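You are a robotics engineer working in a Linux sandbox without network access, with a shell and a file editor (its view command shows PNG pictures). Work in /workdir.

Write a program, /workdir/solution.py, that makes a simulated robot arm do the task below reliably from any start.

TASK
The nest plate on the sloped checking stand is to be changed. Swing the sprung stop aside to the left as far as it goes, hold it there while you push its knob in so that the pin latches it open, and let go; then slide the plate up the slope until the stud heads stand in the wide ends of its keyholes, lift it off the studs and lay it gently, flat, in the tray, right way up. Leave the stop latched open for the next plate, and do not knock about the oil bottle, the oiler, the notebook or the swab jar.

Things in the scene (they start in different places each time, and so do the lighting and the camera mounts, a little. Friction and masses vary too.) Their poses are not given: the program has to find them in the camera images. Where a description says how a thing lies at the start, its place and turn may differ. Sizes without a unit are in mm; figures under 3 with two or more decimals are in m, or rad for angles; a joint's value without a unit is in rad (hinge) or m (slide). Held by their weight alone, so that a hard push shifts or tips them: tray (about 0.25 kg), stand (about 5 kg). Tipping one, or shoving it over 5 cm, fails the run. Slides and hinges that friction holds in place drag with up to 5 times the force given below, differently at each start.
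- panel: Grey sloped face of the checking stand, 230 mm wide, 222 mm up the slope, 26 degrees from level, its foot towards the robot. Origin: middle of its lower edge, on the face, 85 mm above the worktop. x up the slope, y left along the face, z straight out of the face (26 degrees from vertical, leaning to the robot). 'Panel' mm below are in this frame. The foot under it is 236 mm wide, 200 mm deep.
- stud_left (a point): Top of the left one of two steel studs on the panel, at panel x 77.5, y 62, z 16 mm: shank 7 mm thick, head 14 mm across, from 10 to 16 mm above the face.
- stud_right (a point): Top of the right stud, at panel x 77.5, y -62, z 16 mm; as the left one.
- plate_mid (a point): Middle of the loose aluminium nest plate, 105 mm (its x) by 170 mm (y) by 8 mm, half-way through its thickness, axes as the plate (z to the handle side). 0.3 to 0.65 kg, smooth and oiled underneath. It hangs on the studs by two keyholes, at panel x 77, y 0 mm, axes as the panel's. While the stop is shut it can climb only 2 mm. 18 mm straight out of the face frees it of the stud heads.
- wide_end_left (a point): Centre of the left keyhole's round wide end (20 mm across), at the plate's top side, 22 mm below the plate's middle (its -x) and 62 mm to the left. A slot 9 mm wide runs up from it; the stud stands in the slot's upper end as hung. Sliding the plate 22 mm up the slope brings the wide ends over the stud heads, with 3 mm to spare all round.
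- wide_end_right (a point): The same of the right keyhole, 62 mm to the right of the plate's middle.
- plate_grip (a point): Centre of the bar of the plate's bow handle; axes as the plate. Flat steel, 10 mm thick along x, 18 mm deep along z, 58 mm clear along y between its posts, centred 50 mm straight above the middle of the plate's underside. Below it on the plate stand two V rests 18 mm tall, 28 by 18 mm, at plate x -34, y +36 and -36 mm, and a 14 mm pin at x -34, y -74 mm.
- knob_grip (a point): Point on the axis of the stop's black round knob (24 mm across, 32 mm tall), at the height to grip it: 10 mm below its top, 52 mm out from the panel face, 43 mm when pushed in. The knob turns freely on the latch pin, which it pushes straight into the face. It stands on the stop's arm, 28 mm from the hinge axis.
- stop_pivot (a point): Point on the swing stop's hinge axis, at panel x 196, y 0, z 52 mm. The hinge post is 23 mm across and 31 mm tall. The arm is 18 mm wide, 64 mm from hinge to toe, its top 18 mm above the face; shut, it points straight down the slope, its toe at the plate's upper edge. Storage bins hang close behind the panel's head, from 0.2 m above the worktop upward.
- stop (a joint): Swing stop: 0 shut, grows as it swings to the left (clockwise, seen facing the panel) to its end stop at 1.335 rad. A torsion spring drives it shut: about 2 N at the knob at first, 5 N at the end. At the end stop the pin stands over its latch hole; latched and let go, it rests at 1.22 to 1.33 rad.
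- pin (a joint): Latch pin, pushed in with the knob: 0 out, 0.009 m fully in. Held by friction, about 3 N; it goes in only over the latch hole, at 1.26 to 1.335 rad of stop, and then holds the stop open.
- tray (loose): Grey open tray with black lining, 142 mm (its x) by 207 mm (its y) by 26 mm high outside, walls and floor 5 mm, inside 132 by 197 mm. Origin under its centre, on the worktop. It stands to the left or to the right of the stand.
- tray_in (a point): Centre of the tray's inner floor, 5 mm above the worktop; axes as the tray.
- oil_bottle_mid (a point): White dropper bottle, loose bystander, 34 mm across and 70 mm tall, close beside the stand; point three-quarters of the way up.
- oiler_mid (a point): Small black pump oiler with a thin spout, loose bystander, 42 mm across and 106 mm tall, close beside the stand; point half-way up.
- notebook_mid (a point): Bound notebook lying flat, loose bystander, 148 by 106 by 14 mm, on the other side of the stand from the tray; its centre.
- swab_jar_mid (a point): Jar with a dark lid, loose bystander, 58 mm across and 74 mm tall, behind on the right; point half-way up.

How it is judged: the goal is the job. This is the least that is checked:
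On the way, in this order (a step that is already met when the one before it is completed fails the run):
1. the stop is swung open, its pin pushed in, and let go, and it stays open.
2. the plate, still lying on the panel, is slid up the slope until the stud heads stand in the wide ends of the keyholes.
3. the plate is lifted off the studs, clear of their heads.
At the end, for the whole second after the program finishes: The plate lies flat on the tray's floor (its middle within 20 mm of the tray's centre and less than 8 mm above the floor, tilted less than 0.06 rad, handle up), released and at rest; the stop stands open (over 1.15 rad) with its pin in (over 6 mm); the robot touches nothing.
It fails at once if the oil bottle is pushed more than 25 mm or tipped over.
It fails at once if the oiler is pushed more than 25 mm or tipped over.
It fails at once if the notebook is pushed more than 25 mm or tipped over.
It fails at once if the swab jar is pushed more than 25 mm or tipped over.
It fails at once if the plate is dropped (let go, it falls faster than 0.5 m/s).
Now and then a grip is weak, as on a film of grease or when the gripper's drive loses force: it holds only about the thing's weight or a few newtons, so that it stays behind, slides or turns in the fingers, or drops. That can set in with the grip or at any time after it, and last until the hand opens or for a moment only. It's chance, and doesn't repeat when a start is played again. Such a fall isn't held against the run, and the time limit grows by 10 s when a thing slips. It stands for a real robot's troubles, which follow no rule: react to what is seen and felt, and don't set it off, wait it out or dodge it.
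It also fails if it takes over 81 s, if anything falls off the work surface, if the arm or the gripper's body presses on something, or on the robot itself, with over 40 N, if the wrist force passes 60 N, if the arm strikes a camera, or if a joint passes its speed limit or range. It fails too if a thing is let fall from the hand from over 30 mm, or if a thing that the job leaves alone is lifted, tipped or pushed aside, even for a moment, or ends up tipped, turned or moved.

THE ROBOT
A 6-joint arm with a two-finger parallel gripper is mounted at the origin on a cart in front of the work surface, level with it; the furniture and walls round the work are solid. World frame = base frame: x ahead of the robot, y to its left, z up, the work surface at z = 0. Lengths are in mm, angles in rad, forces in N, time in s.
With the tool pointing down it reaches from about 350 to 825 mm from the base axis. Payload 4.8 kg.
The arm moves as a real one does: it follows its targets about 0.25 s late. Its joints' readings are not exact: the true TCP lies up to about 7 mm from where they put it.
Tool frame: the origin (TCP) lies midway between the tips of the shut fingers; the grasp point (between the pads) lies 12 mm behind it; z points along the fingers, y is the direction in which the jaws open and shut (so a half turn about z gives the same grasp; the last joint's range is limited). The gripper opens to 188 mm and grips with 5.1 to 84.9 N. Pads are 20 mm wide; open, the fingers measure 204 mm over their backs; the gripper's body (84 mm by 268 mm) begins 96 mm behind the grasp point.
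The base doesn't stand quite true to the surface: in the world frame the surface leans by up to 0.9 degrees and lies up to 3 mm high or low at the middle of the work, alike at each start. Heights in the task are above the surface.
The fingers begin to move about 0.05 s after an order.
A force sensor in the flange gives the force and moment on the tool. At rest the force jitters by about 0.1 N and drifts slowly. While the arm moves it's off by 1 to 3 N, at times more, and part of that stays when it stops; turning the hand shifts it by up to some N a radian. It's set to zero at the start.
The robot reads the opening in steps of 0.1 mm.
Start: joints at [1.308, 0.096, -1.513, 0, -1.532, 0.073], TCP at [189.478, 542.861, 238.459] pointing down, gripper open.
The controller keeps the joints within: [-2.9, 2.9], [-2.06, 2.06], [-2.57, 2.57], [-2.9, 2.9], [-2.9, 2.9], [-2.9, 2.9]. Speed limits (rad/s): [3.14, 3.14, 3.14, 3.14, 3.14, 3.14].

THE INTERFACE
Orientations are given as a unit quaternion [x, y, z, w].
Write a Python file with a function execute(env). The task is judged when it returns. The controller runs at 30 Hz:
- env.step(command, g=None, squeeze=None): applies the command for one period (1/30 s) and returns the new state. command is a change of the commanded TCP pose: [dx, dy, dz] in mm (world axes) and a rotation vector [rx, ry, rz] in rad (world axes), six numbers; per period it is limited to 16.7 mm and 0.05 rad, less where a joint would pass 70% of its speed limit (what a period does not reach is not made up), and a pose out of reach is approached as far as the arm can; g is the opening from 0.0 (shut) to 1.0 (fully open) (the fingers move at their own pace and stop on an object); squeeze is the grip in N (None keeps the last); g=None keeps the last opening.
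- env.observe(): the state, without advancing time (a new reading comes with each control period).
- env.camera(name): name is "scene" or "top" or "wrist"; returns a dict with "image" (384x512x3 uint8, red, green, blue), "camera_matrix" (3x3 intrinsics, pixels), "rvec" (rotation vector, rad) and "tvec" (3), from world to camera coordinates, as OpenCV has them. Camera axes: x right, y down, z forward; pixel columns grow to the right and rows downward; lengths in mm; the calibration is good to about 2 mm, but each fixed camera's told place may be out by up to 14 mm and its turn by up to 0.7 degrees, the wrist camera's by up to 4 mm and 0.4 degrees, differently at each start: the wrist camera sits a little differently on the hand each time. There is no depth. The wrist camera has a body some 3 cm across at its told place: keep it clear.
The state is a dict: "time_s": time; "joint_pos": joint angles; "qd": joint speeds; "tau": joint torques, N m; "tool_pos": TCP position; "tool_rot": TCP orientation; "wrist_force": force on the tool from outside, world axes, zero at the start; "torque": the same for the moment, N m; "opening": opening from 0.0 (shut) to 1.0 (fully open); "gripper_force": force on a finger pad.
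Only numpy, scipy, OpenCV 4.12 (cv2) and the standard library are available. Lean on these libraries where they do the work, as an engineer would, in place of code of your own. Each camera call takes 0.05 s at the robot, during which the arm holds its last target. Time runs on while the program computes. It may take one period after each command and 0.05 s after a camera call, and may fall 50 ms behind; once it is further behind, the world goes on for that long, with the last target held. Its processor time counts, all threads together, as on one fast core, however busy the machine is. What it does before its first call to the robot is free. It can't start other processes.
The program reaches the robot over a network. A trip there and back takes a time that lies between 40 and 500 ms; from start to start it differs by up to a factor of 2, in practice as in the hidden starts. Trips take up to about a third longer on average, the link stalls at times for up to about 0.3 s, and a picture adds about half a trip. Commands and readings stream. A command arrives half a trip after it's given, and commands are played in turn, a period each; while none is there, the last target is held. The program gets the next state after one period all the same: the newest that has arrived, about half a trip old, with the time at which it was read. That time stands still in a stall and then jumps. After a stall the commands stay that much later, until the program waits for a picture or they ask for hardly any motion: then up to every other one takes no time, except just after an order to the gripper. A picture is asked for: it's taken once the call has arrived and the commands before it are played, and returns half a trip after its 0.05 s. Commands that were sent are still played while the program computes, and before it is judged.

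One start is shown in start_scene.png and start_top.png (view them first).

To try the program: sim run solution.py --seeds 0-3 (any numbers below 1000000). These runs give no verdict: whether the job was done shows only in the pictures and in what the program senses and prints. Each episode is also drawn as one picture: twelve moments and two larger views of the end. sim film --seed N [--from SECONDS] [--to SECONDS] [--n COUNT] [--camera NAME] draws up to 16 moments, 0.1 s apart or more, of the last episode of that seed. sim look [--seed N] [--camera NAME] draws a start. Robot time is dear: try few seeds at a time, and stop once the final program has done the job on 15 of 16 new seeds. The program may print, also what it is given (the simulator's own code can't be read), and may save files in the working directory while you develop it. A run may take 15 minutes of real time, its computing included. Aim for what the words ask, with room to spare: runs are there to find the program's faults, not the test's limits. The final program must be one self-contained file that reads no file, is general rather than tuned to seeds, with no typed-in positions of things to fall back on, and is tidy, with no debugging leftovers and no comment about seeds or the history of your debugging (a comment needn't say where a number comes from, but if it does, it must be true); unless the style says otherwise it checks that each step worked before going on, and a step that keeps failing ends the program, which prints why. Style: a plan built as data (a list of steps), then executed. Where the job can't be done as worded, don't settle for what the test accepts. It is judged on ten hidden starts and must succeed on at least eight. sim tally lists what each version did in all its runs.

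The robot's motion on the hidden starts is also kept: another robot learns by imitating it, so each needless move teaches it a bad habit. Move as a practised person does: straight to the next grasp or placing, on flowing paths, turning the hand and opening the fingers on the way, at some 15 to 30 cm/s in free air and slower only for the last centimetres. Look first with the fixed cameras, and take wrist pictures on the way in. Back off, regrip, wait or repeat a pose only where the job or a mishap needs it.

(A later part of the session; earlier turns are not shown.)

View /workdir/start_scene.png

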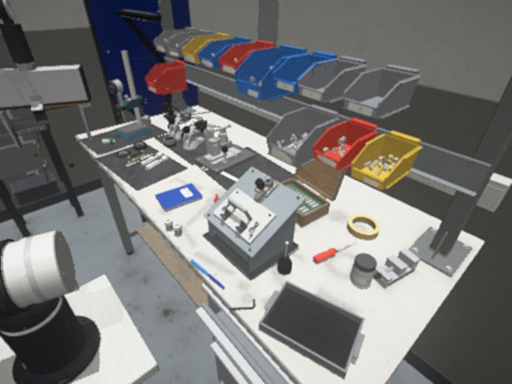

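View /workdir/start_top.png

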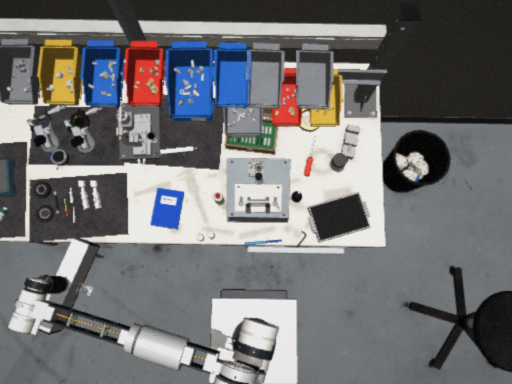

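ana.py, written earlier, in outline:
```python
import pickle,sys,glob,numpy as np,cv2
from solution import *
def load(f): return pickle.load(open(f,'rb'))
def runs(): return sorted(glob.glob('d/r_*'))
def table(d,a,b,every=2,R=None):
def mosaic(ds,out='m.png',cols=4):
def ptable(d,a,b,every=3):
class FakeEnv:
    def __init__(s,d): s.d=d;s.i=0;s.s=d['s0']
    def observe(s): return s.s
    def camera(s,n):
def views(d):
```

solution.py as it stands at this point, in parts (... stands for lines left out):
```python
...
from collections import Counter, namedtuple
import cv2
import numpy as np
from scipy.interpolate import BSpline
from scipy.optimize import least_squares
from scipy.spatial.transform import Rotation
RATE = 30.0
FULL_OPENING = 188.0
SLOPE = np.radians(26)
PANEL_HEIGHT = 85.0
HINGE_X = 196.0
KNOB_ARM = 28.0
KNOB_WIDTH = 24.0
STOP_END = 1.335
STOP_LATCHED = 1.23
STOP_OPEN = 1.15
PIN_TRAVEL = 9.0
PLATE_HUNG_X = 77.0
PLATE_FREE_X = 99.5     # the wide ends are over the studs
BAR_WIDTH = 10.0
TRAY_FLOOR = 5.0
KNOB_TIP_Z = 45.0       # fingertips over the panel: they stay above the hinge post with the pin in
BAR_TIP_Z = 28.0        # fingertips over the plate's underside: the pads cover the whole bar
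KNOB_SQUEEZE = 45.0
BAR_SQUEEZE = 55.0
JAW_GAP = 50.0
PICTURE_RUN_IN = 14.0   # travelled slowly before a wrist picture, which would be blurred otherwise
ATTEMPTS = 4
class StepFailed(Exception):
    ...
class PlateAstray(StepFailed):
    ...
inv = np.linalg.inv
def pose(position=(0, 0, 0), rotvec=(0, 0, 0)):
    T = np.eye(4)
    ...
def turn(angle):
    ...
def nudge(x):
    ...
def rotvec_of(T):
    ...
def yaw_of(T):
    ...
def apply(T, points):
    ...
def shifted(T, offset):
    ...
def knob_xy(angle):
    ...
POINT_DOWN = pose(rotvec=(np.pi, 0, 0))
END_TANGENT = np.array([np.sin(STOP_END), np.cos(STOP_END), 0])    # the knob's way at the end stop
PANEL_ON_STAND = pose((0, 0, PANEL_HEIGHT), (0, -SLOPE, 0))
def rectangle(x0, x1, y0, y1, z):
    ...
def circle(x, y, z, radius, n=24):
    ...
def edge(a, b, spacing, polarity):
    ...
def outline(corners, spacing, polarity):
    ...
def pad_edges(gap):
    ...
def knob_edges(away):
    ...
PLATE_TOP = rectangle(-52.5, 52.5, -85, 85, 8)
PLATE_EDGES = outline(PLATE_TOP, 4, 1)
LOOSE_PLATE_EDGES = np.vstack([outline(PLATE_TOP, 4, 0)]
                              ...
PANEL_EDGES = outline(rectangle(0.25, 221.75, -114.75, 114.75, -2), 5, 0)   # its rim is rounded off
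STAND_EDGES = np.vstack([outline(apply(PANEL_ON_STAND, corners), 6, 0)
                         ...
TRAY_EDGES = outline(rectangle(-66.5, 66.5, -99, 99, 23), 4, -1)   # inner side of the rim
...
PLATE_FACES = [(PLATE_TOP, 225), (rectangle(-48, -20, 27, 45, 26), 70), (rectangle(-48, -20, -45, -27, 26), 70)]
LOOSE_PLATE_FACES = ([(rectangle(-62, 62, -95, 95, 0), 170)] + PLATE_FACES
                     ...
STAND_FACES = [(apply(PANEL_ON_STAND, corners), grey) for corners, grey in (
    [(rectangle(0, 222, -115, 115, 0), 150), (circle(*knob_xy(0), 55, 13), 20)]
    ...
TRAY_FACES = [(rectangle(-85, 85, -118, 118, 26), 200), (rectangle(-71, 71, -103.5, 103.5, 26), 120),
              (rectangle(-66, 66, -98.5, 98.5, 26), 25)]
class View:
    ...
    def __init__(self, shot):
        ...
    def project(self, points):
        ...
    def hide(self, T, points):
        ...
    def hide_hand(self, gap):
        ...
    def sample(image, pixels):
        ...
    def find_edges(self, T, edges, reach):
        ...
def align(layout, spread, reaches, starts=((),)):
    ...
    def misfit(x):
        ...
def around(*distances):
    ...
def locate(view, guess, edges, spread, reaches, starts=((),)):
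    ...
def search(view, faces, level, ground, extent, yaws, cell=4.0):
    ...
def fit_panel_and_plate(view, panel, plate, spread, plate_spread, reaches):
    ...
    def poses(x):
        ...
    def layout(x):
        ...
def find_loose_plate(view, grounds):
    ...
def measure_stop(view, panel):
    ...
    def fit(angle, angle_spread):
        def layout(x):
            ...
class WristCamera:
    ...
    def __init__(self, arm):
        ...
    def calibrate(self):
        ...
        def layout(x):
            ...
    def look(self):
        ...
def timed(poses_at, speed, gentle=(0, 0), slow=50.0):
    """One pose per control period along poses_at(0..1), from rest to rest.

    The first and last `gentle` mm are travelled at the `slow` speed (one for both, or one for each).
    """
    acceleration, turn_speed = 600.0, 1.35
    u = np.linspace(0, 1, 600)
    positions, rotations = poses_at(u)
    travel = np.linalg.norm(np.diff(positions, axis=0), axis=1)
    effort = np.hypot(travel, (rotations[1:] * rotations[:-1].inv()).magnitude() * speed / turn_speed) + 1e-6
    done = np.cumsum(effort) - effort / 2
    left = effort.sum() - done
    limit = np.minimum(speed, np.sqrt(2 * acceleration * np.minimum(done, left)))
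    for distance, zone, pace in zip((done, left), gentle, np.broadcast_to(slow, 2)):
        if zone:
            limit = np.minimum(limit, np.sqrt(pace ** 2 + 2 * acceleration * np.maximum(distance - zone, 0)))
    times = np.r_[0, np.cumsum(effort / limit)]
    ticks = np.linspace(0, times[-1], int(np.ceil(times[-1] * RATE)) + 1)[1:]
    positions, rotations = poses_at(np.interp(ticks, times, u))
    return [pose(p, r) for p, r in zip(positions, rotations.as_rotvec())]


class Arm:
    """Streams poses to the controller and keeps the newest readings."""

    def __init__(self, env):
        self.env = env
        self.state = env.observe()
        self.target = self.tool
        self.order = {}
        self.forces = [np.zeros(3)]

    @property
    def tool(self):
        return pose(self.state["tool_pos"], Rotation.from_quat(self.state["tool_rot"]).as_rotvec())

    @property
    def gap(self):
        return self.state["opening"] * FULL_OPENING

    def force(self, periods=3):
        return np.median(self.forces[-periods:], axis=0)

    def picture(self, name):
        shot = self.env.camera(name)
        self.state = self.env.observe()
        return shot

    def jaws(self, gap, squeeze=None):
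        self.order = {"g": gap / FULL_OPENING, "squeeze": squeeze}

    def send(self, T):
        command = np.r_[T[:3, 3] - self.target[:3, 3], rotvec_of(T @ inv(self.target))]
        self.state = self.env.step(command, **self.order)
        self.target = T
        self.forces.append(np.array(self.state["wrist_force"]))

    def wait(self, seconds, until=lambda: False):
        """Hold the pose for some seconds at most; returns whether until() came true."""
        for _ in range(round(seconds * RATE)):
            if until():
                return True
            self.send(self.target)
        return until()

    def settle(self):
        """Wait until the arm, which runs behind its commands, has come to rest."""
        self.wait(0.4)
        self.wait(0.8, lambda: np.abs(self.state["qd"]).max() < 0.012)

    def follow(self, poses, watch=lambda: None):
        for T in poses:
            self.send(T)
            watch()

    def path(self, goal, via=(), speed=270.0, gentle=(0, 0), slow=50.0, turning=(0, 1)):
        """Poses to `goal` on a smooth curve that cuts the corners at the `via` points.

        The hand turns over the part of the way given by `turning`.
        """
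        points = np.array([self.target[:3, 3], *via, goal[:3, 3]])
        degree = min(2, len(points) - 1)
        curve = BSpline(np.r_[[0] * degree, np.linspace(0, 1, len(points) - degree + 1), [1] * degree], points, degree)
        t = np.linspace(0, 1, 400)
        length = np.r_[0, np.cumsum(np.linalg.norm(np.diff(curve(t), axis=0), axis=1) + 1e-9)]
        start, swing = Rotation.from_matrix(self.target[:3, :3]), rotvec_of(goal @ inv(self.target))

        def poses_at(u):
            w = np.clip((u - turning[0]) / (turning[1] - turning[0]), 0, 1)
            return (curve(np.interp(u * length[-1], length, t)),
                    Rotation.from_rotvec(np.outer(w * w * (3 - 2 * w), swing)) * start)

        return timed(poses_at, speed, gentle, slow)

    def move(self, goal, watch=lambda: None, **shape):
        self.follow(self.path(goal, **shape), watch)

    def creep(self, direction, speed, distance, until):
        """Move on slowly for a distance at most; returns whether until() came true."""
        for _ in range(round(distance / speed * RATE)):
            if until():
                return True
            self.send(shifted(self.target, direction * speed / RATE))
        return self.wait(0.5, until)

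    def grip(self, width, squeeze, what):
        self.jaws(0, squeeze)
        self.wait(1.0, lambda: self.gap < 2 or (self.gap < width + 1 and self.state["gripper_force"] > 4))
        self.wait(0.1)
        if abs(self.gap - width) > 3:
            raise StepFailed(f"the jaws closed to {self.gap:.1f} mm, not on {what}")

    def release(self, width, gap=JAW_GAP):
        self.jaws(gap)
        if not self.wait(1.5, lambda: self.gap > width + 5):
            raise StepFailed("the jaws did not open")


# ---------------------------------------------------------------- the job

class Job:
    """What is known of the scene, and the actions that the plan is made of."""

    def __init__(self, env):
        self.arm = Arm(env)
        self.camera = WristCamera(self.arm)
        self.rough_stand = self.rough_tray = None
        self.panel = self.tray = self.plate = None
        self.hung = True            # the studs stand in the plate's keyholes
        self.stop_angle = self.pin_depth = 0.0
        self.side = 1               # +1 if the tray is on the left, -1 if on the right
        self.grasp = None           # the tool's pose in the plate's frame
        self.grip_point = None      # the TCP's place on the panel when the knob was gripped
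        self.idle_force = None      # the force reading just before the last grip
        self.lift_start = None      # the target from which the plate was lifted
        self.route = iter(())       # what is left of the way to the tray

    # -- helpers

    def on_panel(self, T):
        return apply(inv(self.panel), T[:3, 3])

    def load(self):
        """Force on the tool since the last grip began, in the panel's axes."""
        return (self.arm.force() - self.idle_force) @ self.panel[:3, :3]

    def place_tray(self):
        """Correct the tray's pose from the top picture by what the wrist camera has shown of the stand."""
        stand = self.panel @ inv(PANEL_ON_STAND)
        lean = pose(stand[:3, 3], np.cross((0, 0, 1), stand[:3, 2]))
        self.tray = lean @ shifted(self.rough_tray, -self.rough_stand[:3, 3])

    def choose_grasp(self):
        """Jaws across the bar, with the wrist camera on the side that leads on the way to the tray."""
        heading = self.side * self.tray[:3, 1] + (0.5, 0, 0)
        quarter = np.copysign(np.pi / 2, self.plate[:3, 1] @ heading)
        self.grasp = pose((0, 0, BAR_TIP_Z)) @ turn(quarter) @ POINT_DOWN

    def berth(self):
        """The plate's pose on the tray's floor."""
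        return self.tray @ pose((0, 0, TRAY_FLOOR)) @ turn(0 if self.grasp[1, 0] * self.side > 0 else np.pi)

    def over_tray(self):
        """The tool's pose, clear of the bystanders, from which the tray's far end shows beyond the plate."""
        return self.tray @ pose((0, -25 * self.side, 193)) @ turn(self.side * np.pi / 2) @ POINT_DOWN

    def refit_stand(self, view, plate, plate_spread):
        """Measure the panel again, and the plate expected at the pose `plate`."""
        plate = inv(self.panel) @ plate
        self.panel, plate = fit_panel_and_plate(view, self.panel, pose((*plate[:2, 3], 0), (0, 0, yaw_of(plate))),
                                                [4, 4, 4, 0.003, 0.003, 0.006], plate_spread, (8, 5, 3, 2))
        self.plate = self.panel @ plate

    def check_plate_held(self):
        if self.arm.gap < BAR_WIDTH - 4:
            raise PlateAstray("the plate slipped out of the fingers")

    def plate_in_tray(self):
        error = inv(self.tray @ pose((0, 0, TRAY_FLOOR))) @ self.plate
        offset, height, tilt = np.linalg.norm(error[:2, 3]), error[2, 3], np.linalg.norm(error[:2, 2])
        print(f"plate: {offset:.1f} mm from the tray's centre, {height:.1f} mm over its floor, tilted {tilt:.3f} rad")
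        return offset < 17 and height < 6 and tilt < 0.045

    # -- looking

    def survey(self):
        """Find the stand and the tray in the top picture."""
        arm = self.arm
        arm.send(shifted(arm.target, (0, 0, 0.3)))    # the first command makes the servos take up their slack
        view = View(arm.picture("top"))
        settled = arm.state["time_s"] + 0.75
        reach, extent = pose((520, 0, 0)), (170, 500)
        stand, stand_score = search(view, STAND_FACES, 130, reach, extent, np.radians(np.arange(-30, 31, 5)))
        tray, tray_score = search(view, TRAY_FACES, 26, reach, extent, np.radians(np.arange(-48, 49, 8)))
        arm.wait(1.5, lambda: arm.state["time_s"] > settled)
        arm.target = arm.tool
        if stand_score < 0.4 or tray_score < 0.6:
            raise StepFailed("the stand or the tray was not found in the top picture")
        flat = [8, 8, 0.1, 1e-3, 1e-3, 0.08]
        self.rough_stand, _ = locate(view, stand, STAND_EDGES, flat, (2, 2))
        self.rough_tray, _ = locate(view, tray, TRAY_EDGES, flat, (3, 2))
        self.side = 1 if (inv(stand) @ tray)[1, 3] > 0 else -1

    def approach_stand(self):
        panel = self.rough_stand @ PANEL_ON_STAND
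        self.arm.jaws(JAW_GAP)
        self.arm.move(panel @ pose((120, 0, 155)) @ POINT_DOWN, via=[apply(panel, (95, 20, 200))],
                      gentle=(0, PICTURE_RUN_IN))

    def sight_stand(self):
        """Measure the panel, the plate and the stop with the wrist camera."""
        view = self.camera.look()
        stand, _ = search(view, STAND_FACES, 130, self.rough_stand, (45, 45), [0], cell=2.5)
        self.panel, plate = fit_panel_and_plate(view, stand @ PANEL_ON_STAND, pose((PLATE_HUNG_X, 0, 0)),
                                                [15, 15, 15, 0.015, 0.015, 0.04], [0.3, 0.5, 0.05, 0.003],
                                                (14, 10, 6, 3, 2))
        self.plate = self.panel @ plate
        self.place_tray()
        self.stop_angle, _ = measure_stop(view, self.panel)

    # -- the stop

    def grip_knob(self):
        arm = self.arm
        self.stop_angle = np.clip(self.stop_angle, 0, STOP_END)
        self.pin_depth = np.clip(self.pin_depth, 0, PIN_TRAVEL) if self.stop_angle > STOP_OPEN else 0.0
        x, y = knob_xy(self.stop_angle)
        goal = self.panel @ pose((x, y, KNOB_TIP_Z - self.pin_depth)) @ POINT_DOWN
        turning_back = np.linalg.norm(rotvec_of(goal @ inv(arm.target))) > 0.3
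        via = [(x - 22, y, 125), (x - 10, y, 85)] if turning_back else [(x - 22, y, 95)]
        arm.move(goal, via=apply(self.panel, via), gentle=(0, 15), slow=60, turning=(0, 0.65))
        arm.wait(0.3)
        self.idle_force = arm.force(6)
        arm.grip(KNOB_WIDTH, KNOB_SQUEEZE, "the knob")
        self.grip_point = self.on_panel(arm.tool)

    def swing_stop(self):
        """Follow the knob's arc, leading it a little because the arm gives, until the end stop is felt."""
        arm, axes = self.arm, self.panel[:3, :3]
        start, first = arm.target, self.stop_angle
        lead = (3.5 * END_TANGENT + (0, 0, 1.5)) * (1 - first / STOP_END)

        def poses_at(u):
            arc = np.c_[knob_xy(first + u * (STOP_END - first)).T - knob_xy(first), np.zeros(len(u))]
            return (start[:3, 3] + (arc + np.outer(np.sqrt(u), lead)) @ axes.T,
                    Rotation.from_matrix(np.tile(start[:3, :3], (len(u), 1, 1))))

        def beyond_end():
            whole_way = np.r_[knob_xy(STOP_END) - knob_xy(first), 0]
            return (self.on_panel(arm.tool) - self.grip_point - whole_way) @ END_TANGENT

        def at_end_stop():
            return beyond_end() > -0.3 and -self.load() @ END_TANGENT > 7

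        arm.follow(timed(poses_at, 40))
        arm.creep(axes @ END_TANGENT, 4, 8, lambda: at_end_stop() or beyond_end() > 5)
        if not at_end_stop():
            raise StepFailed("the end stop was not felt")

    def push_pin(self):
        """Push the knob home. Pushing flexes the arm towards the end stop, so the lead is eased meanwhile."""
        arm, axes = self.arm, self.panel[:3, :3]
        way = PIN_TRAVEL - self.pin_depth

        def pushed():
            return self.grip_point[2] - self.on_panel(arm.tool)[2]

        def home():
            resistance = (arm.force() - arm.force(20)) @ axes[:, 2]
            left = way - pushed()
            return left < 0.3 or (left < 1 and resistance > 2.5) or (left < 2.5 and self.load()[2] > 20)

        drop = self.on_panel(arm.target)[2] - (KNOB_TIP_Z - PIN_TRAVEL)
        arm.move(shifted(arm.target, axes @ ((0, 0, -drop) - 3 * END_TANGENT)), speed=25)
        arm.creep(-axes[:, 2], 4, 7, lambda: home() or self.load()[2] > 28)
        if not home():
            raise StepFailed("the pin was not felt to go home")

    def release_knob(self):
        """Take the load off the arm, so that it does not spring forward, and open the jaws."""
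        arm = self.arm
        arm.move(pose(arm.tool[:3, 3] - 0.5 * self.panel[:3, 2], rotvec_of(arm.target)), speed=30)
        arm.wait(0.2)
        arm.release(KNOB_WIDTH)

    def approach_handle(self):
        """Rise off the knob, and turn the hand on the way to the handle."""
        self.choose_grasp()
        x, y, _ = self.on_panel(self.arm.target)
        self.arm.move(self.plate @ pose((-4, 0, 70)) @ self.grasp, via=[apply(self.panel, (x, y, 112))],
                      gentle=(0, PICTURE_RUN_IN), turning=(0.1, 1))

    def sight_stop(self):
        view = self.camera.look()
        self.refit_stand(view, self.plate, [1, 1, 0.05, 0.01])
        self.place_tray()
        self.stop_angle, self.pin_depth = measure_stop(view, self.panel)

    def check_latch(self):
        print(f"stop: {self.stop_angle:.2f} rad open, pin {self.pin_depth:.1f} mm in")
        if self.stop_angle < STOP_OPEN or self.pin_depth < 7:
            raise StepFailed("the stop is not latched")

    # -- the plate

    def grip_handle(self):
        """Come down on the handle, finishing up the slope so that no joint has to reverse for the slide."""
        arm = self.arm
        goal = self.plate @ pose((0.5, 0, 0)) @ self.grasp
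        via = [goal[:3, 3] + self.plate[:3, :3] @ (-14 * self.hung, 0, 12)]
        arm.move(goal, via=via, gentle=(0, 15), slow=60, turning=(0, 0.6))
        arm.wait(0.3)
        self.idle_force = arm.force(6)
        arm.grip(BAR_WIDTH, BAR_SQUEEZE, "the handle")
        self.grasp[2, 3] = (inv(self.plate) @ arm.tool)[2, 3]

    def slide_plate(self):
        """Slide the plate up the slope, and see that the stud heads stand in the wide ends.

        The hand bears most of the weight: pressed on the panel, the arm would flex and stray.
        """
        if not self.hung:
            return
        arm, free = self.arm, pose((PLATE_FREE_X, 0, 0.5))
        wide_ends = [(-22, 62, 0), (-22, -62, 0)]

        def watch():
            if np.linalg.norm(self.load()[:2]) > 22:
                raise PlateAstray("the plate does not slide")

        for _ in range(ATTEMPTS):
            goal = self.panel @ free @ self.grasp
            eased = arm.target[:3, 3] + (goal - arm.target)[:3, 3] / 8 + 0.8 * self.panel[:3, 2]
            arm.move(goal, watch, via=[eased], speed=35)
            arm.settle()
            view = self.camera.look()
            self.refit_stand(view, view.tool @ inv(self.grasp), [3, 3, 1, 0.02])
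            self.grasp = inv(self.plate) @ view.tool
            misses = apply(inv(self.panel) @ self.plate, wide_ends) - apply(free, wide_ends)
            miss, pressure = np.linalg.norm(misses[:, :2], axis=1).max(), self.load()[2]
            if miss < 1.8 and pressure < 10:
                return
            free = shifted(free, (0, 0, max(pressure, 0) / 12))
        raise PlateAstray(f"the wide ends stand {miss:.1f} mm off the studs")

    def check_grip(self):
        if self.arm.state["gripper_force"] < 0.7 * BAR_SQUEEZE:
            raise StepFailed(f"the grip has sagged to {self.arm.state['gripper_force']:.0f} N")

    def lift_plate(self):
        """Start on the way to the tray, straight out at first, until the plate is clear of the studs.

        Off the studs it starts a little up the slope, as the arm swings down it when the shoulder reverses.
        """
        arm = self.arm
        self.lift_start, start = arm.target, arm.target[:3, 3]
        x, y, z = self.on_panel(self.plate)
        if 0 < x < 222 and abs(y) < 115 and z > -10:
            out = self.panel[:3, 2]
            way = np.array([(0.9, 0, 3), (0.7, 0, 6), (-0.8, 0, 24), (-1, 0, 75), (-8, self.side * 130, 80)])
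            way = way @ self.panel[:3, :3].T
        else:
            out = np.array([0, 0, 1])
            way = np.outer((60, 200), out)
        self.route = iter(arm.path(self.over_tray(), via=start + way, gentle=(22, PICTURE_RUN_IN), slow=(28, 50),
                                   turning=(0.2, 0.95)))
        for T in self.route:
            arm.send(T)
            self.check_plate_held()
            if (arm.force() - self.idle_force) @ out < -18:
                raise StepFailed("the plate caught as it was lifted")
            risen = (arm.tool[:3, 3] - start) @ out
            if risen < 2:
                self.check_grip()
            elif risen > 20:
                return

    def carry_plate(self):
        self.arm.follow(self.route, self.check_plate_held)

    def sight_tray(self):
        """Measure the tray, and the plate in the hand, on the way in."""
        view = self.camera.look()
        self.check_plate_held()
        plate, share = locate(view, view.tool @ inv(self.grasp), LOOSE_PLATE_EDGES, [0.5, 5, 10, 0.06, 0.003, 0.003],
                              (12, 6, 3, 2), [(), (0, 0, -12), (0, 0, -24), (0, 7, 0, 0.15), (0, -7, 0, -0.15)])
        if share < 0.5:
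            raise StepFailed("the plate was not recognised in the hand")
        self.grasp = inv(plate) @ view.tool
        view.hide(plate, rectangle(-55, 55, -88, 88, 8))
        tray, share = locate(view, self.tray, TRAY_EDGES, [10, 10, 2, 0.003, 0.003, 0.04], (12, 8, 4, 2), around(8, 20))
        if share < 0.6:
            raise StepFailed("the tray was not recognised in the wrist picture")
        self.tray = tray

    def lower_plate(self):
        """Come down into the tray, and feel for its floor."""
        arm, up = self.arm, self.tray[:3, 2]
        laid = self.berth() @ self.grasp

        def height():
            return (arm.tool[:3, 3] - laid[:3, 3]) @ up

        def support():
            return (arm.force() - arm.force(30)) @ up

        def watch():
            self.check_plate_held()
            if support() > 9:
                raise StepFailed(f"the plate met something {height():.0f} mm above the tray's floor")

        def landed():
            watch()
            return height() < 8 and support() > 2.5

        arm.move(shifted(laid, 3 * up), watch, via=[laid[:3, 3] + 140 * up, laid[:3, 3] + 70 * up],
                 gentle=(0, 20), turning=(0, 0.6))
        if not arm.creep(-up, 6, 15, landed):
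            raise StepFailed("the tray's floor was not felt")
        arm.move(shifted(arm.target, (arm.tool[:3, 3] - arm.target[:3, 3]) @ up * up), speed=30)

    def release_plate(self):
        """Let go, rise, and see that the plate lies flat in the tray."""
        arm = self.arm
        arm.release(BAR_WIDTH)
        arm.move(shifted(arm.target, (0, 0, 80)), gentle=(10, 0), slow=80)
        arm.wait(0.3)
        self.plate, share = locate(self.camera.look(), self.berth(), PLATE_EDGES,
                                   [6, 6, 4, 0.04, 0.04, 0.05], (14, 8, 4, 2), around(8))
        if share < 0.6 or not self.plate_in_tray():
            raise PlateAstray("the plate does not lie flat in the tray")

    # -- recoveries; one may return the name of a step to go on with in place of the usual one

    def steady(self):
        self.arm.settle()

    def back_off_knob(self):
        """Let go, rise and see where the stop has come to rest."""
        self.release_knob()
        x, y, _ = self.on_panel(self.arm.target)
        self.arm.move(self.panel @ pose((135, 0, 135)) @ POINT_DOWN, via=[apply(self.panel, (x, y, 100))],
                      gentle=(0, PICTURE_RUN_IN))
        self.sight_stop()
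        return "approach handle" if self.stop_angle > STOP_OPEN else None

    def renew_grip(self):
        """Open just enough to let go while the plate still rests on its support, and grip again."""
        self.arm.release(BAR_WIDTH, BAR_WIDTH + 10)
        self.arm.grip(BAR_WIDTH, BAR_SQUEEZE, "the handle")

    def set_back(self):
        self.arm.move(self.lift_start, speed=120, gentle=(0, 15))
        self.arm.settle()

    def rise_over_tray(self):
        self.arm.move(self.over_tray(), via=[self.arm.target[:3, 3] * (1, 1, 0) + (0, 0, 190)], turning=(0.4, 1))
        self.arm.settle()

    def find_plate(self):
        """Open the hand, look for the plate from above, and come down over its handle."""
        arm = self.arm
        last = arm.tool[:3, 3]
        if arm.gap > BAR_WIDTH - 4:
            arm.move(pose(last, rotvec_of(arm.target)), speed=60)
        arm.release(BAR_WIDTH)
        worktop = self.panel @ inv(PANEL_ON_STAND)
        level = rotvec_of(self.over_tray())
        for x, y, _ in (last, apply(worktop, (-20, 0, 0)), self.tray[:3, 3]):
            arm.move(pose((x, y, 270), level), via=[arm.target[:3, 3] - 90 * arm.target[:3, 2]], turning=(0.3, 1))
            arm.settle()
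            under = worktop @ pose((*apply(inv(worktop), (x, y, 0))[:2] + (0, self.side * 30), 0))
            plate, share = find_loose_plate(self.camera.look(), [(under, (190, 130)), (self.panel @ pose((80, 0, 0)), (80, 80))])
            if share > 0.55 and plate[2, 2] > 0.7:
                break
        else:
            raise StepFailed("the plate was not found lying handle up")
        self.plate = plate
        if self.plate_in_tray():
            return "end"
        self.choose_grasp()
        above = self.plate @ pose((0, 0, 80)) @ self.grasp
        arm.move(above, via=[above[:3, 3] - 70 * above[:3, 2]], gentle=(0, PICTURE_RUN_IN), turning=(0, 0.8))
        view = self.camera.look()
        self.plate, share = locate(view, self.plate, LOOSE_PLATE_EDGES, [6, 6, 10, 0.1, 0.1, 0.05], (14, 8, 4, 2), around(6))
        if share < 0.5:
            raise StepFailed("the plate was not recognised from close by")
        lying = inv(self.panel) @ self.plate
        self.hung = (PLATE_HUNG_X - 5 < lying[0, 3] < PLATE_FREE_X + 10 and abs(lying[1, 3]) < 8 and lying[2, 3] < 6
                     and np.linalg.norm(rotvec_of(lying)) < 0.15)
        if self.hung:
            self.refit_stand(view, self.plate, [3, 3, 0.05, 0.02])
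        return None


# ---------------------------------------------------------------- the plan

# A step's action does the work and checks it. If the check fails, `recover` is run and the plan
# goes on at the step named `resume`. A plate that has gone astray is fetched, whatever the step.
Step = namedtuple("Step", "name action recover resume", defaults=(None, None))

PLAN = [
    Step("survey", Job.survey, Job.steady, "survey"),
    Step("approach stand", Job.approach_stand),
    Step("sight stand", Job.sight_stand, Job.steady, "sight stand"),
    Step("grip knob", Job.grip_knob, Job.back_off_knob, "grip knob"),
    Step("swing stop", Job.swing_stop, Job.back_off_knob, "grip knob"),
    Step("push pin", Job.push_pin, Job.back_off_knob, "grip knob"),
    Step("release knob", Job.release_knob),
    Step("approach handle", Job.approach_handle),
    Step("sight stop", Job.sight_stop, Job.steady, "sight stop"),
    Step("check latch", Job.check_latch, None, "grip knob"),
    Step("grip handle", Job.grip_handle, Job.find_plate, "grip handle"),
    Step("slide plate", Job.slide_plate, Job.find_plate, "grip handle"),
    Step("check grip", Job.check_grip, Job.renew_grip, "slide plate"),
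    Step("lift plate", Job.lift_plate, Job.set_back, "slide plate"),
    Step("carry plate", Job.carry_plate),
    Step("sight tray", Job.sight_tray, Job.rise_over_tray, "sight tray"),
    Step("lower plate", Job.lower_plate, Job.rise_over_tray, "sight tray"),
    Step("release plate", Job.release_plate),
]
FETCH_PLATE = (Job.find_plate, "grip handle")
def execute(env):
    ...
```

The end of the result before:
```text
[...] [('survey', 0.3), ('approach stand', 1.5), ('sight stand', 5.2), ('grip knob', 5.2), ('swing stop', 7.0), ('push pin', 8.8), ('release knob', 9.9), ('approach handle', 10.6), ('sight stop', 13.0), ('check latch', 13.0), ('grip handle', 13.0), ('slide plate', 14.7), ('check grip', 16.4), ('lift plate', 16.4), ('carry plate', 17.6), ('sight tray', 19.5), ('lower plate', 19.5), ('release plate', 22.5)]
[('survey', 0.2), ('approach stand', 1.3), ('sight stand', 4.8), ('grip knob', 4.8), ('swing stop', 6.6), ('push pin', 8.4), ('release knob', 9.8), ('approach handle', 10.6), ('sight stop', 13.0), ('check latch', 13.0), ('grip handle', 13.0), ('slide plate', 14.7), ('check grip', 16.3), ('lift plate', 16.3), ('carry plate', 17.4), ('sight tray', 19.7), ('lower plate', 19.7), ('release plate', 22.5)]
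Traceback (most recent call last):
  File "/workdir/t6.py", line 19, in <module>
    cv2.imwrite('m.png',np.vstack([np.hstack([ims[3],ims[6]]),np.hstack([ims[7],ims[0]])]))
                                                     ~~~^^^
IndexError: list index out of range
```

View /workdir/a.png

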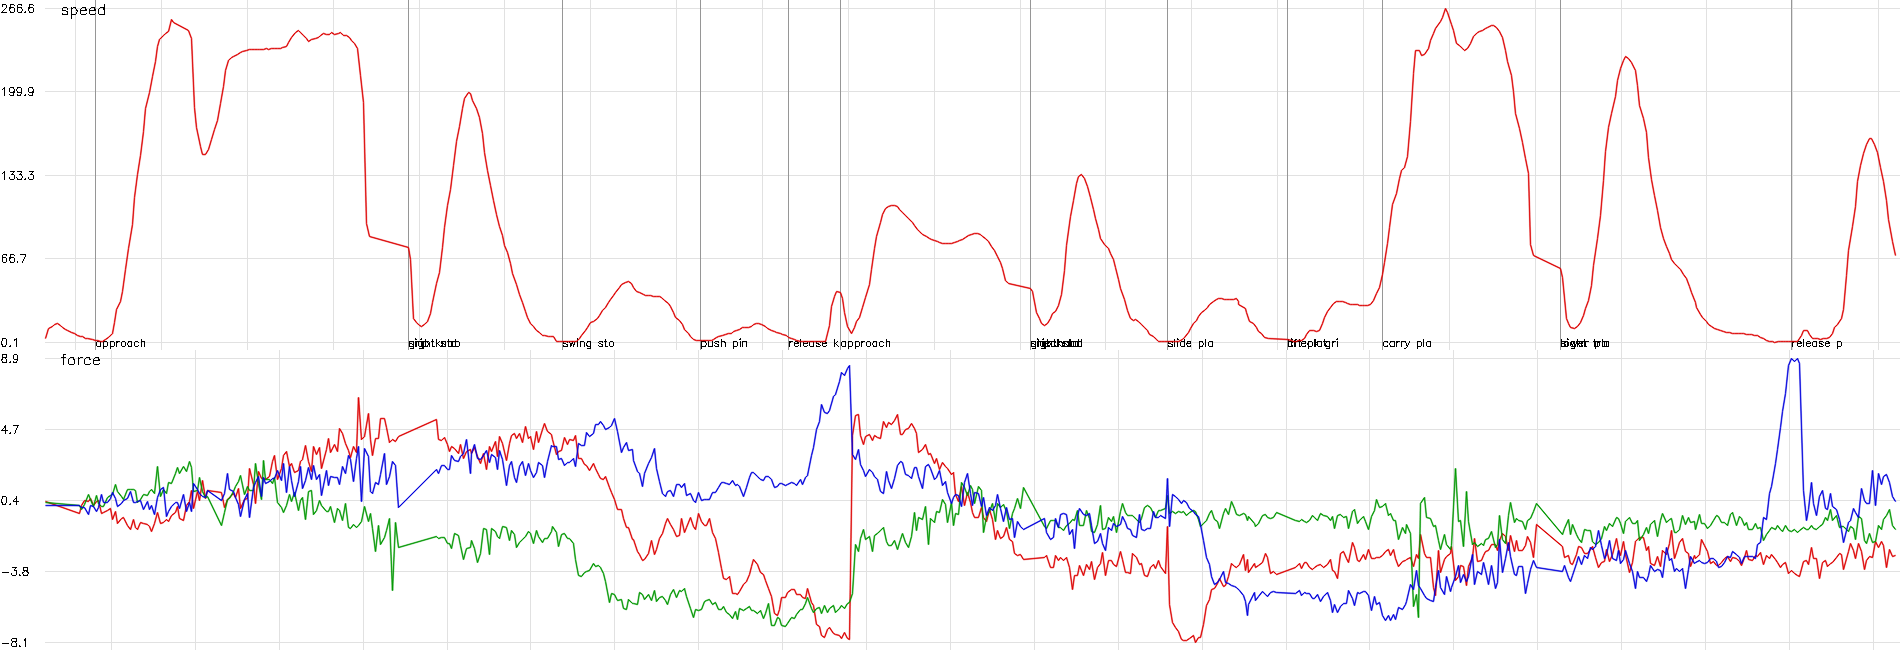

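```bash
cd /workdir; python3 -c "
from ana import *
for f in sorted(glob.glob('old/r_17992152*'))+runs():
  d=load(f);L=d['log'];m=dict(d['marks']);a,b=m['lower plate'],m['release plate'];F=np.array([s['wrist_force'][2] for _,_,s in L]);z=np.array([s['tool_pos'][2] for _,_,s in L]);h=z-z[b]
  o=[]
  for n in(3,5):
    S=np.array([np.median(F[i-n+1:i+1])-np.median(F[i-29:i+1]) for i in range(a,b)]);k=(h[a:b]<10)&(h[a:b]>1.2);o+=[S[k].max(),S[h[a:b]>10].max()]
  print(np.array(o),round(F[b-5:b+10].max()-np.median(F[b-45:b-20]),1))
"; cat solution.py | sed -n '/^class Job/,$p'; awk 'length>120' solution.py
```

```text
[0.26 1.95 0.2  1.22] 12.7
[1.21 0.89 0.96 0.81] 13.0
[0.77 1.63 0.73 1.56] 11.3
[0.49 2.95 0.43 2.76] 12.3
[0.6  3.09 0.55 0.76] 12.4
[0.53 1.67 0.43 1.4 ] 10.4
[0.83 2.27 0.57 2.07] 12.6
[0.09 1.44 0.17 1.43] 11.9
[0.63 1.18 0.43 1.13] 12.2
[0.69 2.25 0.58 2.02] 11.7
[0.6  1.94 0.41 1.73] 14.4
[0.61 1.32 0.61 1.27] 14.1
class Job:
    """What is known of the scene, and the actions that the plan is made of."""

    def __init__(self, env):
        self.arm = Arm(env)
        self.camera = WristCamera(self.arm)
        self.rough_stand = self.rough_tray = None
        self.panel = self.tray = self.plate = None
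        self.hung = True            # the studs stand in the plate's keyholes
        self.stop_angle = self.pin_depth = 0.0
        self.side = 1               # +1 if the tray is on the left, -1 if on the right
        self.grasp = None           # the tool's pose in the plate's frame
        self.grip_point = None      # the TCP's place on the panel when the knob was gripped
        self.idle_force = None      # the force reading just before the last grip
        self.lift_start = None      # the target from which the plate was lifted
        self.route = iter(())       # what is left of the way to the tray

    # -- helpers

    def on_panel(self, T):
        return apply(inv(self.panel), T[:3, 3])

    def load(self):
        """Force on the tool since the last grip began, in the panel's axes."""
        return (self.arm.force() - self.idle_force) @ self.panel[:3, :3]

    def place_tray(self):
        """Correct the tray's pose from the top picture by what the wrist camera has shown of the stand."""
        stand = self.panel @ inv(PANEL_ON_STAND)
        lean = pose(stand[:3, 3], np.cross((0, 0, 1), stand[:3, 2]))
        self.tray = lean @ shifted(self.rough_tray, -self.rough_stand[:3, 3])

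    def choose_grasp(self):
        """Jaws across the bar, with the wrist camera on the side that leads on the way to the tray."""
        heading = self.side * self.tray[:3, 1] + (0.5, 0, 0)
        quarter = np.copysign(np.pi / 2, self.plate[:3, 1] @ heading)
        self.grasp = pose((0, 0, BAR_TIP_Z)) @ turn(quarter) @ POINT_DOWN

    def berth(self):
        """The plate's pose on the tray's floor."""
        return self.tray @ pose((0, 0, TRAY_FLOOR)) @ turn(0 if self.grasp[1, 0] * self.side > 0 else np.pi)

    def over_tray(self):
        """The tool's pose, clear of the bystanders, from which the tray's far end shows beyond the plate."""
        return self.tray @ pose((0, -25 * self.side, 193)) @ turn(self.side * np.pi / 2) @ POINT_DOWN

    def refit_stand(self, view, plate, plate_spread):
        """Measure the panel again, and the plate expected at the pose `plate`."""
        plate = inv(self.panel) @ plate
        self.panel, plate = fit_panel_and_plate(view, self.panel, pose((*plate[:2, 3], 0), (0, 0, yaw_of(plate))),
                                                [4, 4, 4, 0.003, 0.003, 0.006], plate_spread, (8, 5, 3, 2))
        self.plate = self.panel @ plate

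    def check_plate_held(self):
        if self.arm.gap < BAR_WIDTH - 4:
            raise PlateAstray("the plate slipped out of the fingers")

    def plate_in_tray(self):
        error = inv(self.tray @ pose((0, 0, TRAY_FLOOR))) @ self.plate
        offset, height, tilt = np.linalg.norm(error[:2, 3]), error[2, 3], np.linalg.norm(error[:2, 2])
        print(f"plate: {offset:.1f} mm from the tray's centre, {height:.1f} mm over its floor, tilted {tilt:.3f} rad")
        return offset < 17 and height < 6 and tilt < 0.045

    # -- looking

    def survey(self):
        """Find the stand and the tray in the top picture."""
        arm = self.arm
        arm.send(shifted(arm.target, (0, 0, 0.3)))    # the first command makes the servos take up their slack
        view = View(arm.picture("top"))
        settled = arm.state["time_s"] + 0.75
        reach, extent = pose((520, 0, 0)), (170, 500)
        stand, stand_score = search(view, STAND_FACES, 130, reach, extent, np.radians(np.arange(-30, 31, 5)))
        tray, tray_score = search(view, TRAY_FACES, 26, reach, extent, np.radians(np.arange(-48, 49, 8)))
        arm.wait(1.5, lambda: arm.state["time_s"] > settled)
        arm.target = arm.tool
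        if stand_score < 0.4 or tray_score < 0.6:
            raise StepFailed("the stand or the tray was not found in the top picture")
        flat = [8, 8, 0.1, 1e-3, 1e-3, 0.08]
        self.rough_stand, _ = locate(view, stand, STAND_EDGES, flat, (2, 2))
        self.rough_tray, _ = locate(view, tray, TRAY_EDGES, flat, (3, 2))
        self.side = 1 if (inv(stand) @ tray)[1, 3] > 0 else -1

    def approach_stand(self):
        panel = self.rough_stand @ PANEL_ON_STAND
        self.arm.jaws(JAW_GAP)
        self.arm.move(panel @ pose((120, 0, 155)) @ POINT_DOWN, via=[apply(panel, (95, 20, 200))],
                      gentle=(0, PICTURE_RUN_IN))

    def sight_stand(self):
        """Measure the panel, the plate and the stop with the wrist camera."""
        view = self.camera.look()
        stand, _ = search(view, STAND_FACES, 130, self.rough_stand, (45, 45), [0], cell=2.5)
        self.panel, plate = fit_panel_and_plate(view, stand @ PANEL_ON_STAND, pose((PLATE_HUNG_X, 0, 0)),
                                                [15, 15, 15, 0.015, 0.015, 0.04], [0.3, 0.5, 0.05, 0.003],
                                                (14, 10, 6, 3, 2))
        self.plate = self.panel @ plate
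        self.place_tray()
        self.stop_angle, _ = measure_stop(view, self.panel)

    # -- the stop

    def grip_knob(self):
        arm = self.arm
        self.stop_angle = np.clip(self.stop_angle, 0, STOP_END)
        self.pin_depth = np.clip(self.pin_depth, 0, PIN_TRAVEL) if self.stop_angle > STOP_OPEN else 0.0
        x, y = knob_xy(self.stop_angle)
        goal = self.panel @ pose((x, y, KNOB_TIP_Z - self.pin_depth)) @ POINT_DOWN
        turning_back = np.linalg.norm(rotvec_of(goal @ inv(arm.target))) > 0.3
        via = [(x - 22, y, 125), (x - 10, y, 85)] if turning_back else [(x - 22, y, 95)]
        arm.move(goal, via=apply(self.panel, via), gentle=(0, 15), slow=60, turning=(0, 0.65))
        arm.wait(0.3)
        self.idle_force = arm.force(6)
        arm.grip(KNOB_WIDTH, KNOB_SQUEEZE, "the knob")
        self.grip_point = self.on_panel(arm.tool)

    def swing_stop(self):
        """Follow the knob's arc, leading it a little because the arm gives, until the end stop is felt."""
        arm, axes = self.arm, self.panel[:3, :3]
        start, first = arm.target, self.stop_angle
        lead = (3.5 * END_TANGENT + (0, 0, 1.5)) * (1 - first / STOP_END)

        def poses_at(u):
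            arc = np.c_[knob_xy(first + u * (STOP_END - first)).T - knob_xy(first), np.zeros(len(u))]
            return (start[:3, 3] + (arc + np.outer(np.sqrt(u), lead)) @ axes.T,
                    Rotation.from_matrix(np.tile(start[:3, :3], (len(u), 1, 1))))

        def beyond_end():
            whole_way = np.r_[knob_xy(STOP_END) - knob_xy(first), 0]
            return (self.on_panel(arm.tool) - self.grip_point - whole_way) @ END_TANGENT

        def at_end_stop():
            return beyond_end() > -0.3 and -self.load() @ END_TANGENT > 7

        arm.follow(timed(poses_at, 40))
        arm.creep(axes @ END_TANGENT, 4, 8, lambda: at_end_stop() or beyond_end() > 5)
        if not at_end_stop():
            raise StepFailed("the end stop was not felt")

    def push_pin(self):
        """Push the knob home. Pushing flexes the arm towards the end stop, so the lead is eased meanwhile."""
        arm, axes = self.arm, self.panel[:3, :3]
        way = PIN_TRAVEL - self.pin_depth

        def pushed():
            return self.grip_point[2] - self.on_panel(arm.tool)[2]

        def home():
            resistance = (arm.force() - arm.force(20)) @ axes[:, 2]
            left = way - pushed()
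            return left < 0.3 or (left < 1 and resistance > 2.5) or (left < 2.5 and self.load()[2] > 20)

        drop = self.on_panel(arm.target)[2] - (KNOB_TIP_Z - PIN_TRAVEL)
        arm.move(shifted(arm.target, axes @ ((0, 0, -drop) - 3 * END_TANGENT)), speed=25)
        arm.creep(-axes[:, 2], 4, 7, lambda: home() or self.load()[2] > 28)
        if not home():
            raise StepFailed("the pin was not felt to go home")

    def release_knob(self):
        """Take the load off the arm, so that it does not spring forward, and open the jaws."""
        arm = self.arm
        arm.move(pose(arm.tool[:3, 3] - 0.5 * self.panel[:3, 2], rotvec_of(arm.target)), speed=30)
        arm.wait(0.2)
        arm.release(KNOB_WIDTH)

    def approach_handle(self):
        """Rise off the knob, and turn the hand on the way to the handle."""
        self.choose_grasp()
        x, y, _ = self.on_panel(self.arm.target)
        self.arm.move(self.plate @ pose((-4, 0, 70)) @ self.grasp, via=[apply(self.panel, (x, y, 112))],
                      gentle=(0, PICTURE_RUN_IN), turning=(0.1, 1))

    def sight_stop(self):
        view = self.camera.look()
        self.refit_stand(view, self.plate, [1, 1, 0.05, 0.01])
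        self.place_tray()
        self.stop_angle, self.pin_depth = measure_stop(view, self.panel)

    def check_latch(self):
        print(f"stop: {self.stop_angle:.2f} rad open, pin {self.pin_depth:.1f} mm in")
        if self.stop_angle < STOP_OPEN or self.pin_depth < 7:
            raise StepFailed("the stop is not latched")

    # -- the plate

    def grip_handle(self):
        """Come down on the handle, finishing up the slope so that no joint has to reverse for the slide."""
        arm = self.arm
        goal = self.plate @ pose((0.5, 0, 0)) @ self.grasp
        via = [goal[:3, 3] + self.plate[:3, :3] @ (-14 * self.hung, 0, 12)]
        arm.move(goal, via=via, gentle=(0, 15), slow=60, turning=(0, 0.6))
        arm.wait(0.3)
        self.idle_force = arm.force(6)
        arm.grip(BAR_WIDTH, BAR_SQUEEZE, "the handle")
        self.grasp[2, 3] = (inv(self.plate) @ arm.tool)[2, 3]

    def slide_plate(self):
        """Slide the plate up the slope, and see that the stud heads stand in the wide ends.

        The hand bears most of the weight: pressed on the panel, the arm would flex and stray.
        """
        if not self.hung:
            return
        arm, free = self.arm, pose((PLATE_FREE_X, 0, 0.5))
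        wide_ends = [(-22, 62, 0), (-22, -62, 0)]

        def watch():
            if np.linalg.norm(self.load()[:2]) > 22:
                raise PlateAstray("the plate does not slide")

        for _ in range(ATTEMPTS):
            goal = self.panel @ free @ self.grasp
            eased = arm.target[:3, 3] + (goal - arm.target)[:3, 3] / 8 + 0.8 * self.panel[:3, 2]
            arm.move(goal, watch, via=[eased], speed=35)
            arm.settle()
            view = self.camera.look()
            self.refit_stand(view, view.tool @ inv(self.grasp), [3, 3, 1, 0.02])
            self.grasp = inv(self.plate) @ view.tool
            misses = apply(inv(self.panel) @ self.plate, wide_ends) - apply(free, wide_ends)
            miss, pressure = np.linalg.norm(misses[:, :2], axis=1).max(), self.load()[2]
            if miss < 1.8 and pressure < 10:
                return
            free = shifted(free, (0, 0, max(pressure, 0) / 12))
        raise PlateAstray(f"the wide ends stand {miss:.1f} mm off the studs")

    def check_grip(self):
        if self.arm.state["gripper_force"] < 0.7 * BAR_SQUEEZE:
            raise StepFailed(f"the grip has sagged to {self.arm.state['gripper_force']:.0f} N")

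    def lift_plate(self):
        """Start on the way to the tray, straight out at first, until the plate is clear of the studs.

        Off the studs it starts a little up the slope, as the arm swings down it when the shoulder reverses.
        """
        arm = self.arm
        self.lift_start, start = arm.target, arm.target[:3, 3]
        x, y, z = self.on_panel(self.plate)
        if 0 < x < 222 and abs(y) < 115 and z > -10:
            out = self.panel[:3, 2]
            way = np.array([(0.9, 0, 3), (0.7, 0, 6), (-0.8, 0, 24), (-1, 0, 75), (-8, self.side * 130, 80)])
            way = way @ self.panel[:3, :3].T
        else:
            out = np.array([0, 0, 1])
            way = np.outer((60, 200), out)
        self.route = iter(arm.path(self.over_tray(), via=start + way, gentle=(22, PICTURE_RUN_IN), slow=(28, 50),
                                   turning=(0.2, 0.95)))
        for T in self.route:
            arm.send(T)
            self.check_plate_held()
            if (arm.force() - self.idle_force) @ out < -18:
                raise StepFailed("the plate caught as it was lifted")
            risen = (arm.tool[:3, 3] - start) @ out
            if risen < 2:
                self.check_grip()
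            elif risen > 20:
                return

    def carry_plate(self):
        self.arm.follow(self.route, self.check_plate_held)

    def sight_tray(self):
        """Measure the tray, and the plate in the hand, on the way in."""
        view = self.camera.look()
        self.check_plate_held()
        plate, share = locate(view, view.tool @ inv(self.grasp), LOOSE_PLATE_EDGES, [0.5, 5, 10, 0.06, 0.003, 0.003],
                              (12, 6, 3, 2), [(), (0, 0, -12), (0, 0, -24), (0, 7, 0, 0.15), (0, -7, 0, -0.15)])
        if share < 0.5:
            raise StepFailed("the plate was not recognised in the hand")
        self.grasp = inv(plate) @ view.tool
        view.hide(plate, rectangle(-55, 55, -88, 88, 8))
        tray, share = locate(view, self.tray, TRAY_EDGES, [10, 10, 2, 0.003, 0.003, 0.04], (12, 8, 4, 2), around(8, 20))
        if share < 0.6:
            raise StepFailed("the tray was not recognised in the wrist picture")
        self.tray = tray

    def lower_plate(self):
        """Come down into the tray, and feel for its floor."""
        arm, up = self.arm, self.tray[:3, 2]
        laid = self.berth() @ self.grasp

        def height():
            return (arm.tool[:3, 3] - laid[:3, 3]) @ up

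        def support():
            return (arm.force() - arm.force(30)) @ up

        def watch():
            self.check_plate_held()
            if support() > 9:
                raise StepFailed(f"the plate met something {height():.0f} mm above the tray's floor")

        def landed():
            watch()
            return height() < 8 and support() > 2.5

        arm.move(shifted(laid, 3 * up), watch, via=[laid[:3, 3] + 140 * up, laid[:3, 3] + 70 * up],
                 gentle=(0, 20), turning=(0, 0.6))
        if not arm.creep(-up, 6, 15, landed):
            raise StepFailed("the tray's floor was not felt")
        arm.move(shifted(arm.target, (arm.tool[:3, 3] - arm.target[:3, 3]) @ up * up), speed=30)

    def release_plate(self):
        """Let go, rise, and see that the plate lies flat in the tray."""
        arm = self.arm
        arm.release(BAR_WIDTH)
        arm.move(shifted(arm.target, (0, 0, 80)), gentle=(10, 0), slow=80)
        arm.wait(0.3)
        self.plate, share = locate(self.camera.look(), self.berth(), PLATE_EDGES,
                                   [6, 6, 4, 0.04, 0.04, 0.05], (14, 8, 4, 2), around(8))
        if share < 0.6 or not self.plate_in_tray():
            raise PlateAstray("the plate does not lie flat in the tray")

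    # -- recoveries; one may return the name of a step to go on with in place of the usual one

    def steady(self):
        self.arm.settle()

    def back_off_knob(self):
        """Let go, rise and see where the stop has come to rest."""
        self.release_knob()
        x, y, _ = self.on_panel(self.arm.target)
        self.arm.move(self.panel @ pose((135, 0, 135)) @ POINT_DOWN, via=[apply(self.panel, (x, y, 100))],
                      gentle=(0, PICTURE_RUN_IN))
        self.sight_stop()
        return "approach handle" if self.stop_angle > STOP_OPEN else None

    def renew_grip(self):
        """Open just enough to let go while the plate still rests on its support, and grip again."""
        self.arm.release(BAR_WIDTH, BAR_WIDTH + 10)
        self.arm.grip(BAR_WIDTH, BAR_SQUEEZE, "the handle")

    def set_back(self):
        self.arm.move(self.lift_start, speed=120, gentle=(0, 15))
        self.arm.settle()

    def rise_over_tray(self):
        self.arm.move(self.over_tray(), via=[self.arm.target[:3, 3] * (1, 1, 0) + (0, 0, 190)], turning=(0.4, 1))
        self.arm.settle()

    def find_plate(self):
        """Open the hand, look for the plate from above, and come down over its handle."""
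        arm = self.arm
        last = arm.tool[:3, 3]
        if arm.gap > BAR_WIDTH - 4:
            arm.move(pose(last, rotvec_of(arm.target)), speed=60)
        arm.release(BAR_WIDTH)
        worktop = self.panel @ inv(PANEL_ON_STAND)
        level = rotvec_of(self.over_tray())
        for x, y, _ in (last, apply(worktop, (-20, 0, 0)), self.tray[:3, 3]):
            arm.move(pose((x, y, 270), level), via=[arm.target[:3, 3] - 90 * arm.target[:3, 2]], turning=(0.3, 1))
            arm.settle()
            under = worktop @ pose((*apply(inv(worktop), (x, y, 0))[:2] + (0, self.side * 30), 0))
            plate, share = find_loose_plate(self.camera.look(), [(under, (190, 130)), (self.panel @ pose((80, 0, 0)), (80, 80))])
            if share > 0.55 and plate[2, 2] > 0.7:
                break
        else:
            raise StepFailed("the plate was not found lying handle up")
        self.plate = plate
        if self.plate_in_tray():
            return "end"
        self.choose_grasp()
        above = self.plate @ pose((0, 0, 80)) @ self.grasp
        arm.move(above, via=[above[:3, 3] - 70 * above[:3, 2]], gentle=(0, PICTURE_RUN_IN), turning=(0, 0.8))
        view = self.camera.look()
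        self.plate, share = locate(view, self.plate, LOOSE_PLATE_EDGES, [6, 6, 10, 0.1, 0.1, 0.05], (14, 8, 4, 2), around(6))
        if share < 0.5:
            raise StepFailed("the plate was not recognised from close by")
        lying = inv(self.panel) @ self.plate
        self.hung = (PLATE_HUNG_X - 5 < lying[0, 3] < PLATE_FREE_X + 10 and abs(lying[1, 3]) < 8 and lying[2, 3] < 6
                     and np.linalg.norm(rotvec_of(lying)) < 0.15)
        if self.hung:
            self.refit_stand(view, self.plate, [3, 3, 0.05, 0.02])
        return None


# ---------------------------------------------------------------- the plan

# A step's action does the work and checks it. If the check fails, `recover` is run and the plan
# goes on at the step named `resume`. A plate that has gone astray is fetched, whatever the step.
Step = namedtuple("Step", "name action recover resume", defaults=(None, None))

PLAN = [
    Step("survey", Job.survey, Job.steady, "survey"),
    Step("approach stand", Job.approach_stand),
    Step("sight stand", Job.sight_stand, Job.steady, "sight stand"),
    Step("grip knob", Job.grip_knob, Job.back_off_knob, "grip knob"),
    Step("swing stop", Job.swing_stop, Job.back_off_knob, "grip knob"),
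    Step("push pin", Job.push_pin, Job.back_off_knob, "grip knob"),
    Step("release knob", Job.release_knob),
    Step("approach handle", Job.approach_handle),
    Step("sight stop", Job.sight_stop, Job.steady, "sight stop"),
    Step("check latch", Job.check_latch, None, "grip knob"),
    Step("grip handle", Job.grip_handle, Job.find_plate, "grip handle"),
    Step("slide plate", Job.slide_plate, Job.find_plate, "grip handle"),
    Step("check grip", Job.check_grip, Job.renew_grip, "slide plate"),
    Step("lift plate", Job.lift_plate, Job.set_back, "slide plate"),
    Step("carry plate", Job.carry_plate),
    Step("sight tray", Job.sight_tray, Job.rise_over_tray, "sight tray"),
    Step("lower plate", Job.lower_plate, Job.rise_over_tray, "sight tray"),
    Step("release plate", Job.release_plate),
]
FETCH_PLATE = (Job.find_plate, "grip handle")


def execute(env):
    job, failures = Job(env), Counter()
    names = [step.name for step in PLAN] + ["end"]
    index = 0
    while index < len(PLAN):
        step = PLAN[index]
        try:
            step.action(job)
            index += 1
        except StepFailed as why:
            print(f"{step.name}: {why}")
            failures[step.name] += 1
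            recover, resume = FETCH_PLATE if isinstance(why, PlateAstray) else (step.recover, step.resume)
            if resume is None or failures[step.name] >= ATTEMPTS:
                print(f"Giving up: '{step.name}' failed {failures[step.name]} time(s).")
                return
            try:
                index = names.index((recover and recover(job)) or resume)
            except StepFailed as why_not:
                print(f"Giving up: {why_not}.")
                return
    print("Done: the stop is latched open and the plate lies in the tray.")
            plate, share = find_loose_plate(self.camera.look(), [(under, (190, 130)), (self.panel @ pose((80, 0, 0)), (80, 80))])
        self.plate, share = locate(view, self.plate, LOOSE_PLATE_EDGES, [6, 6, 10, 0.1, 0.1, 0.05], (14, 8, 4, 2), around(6))
```

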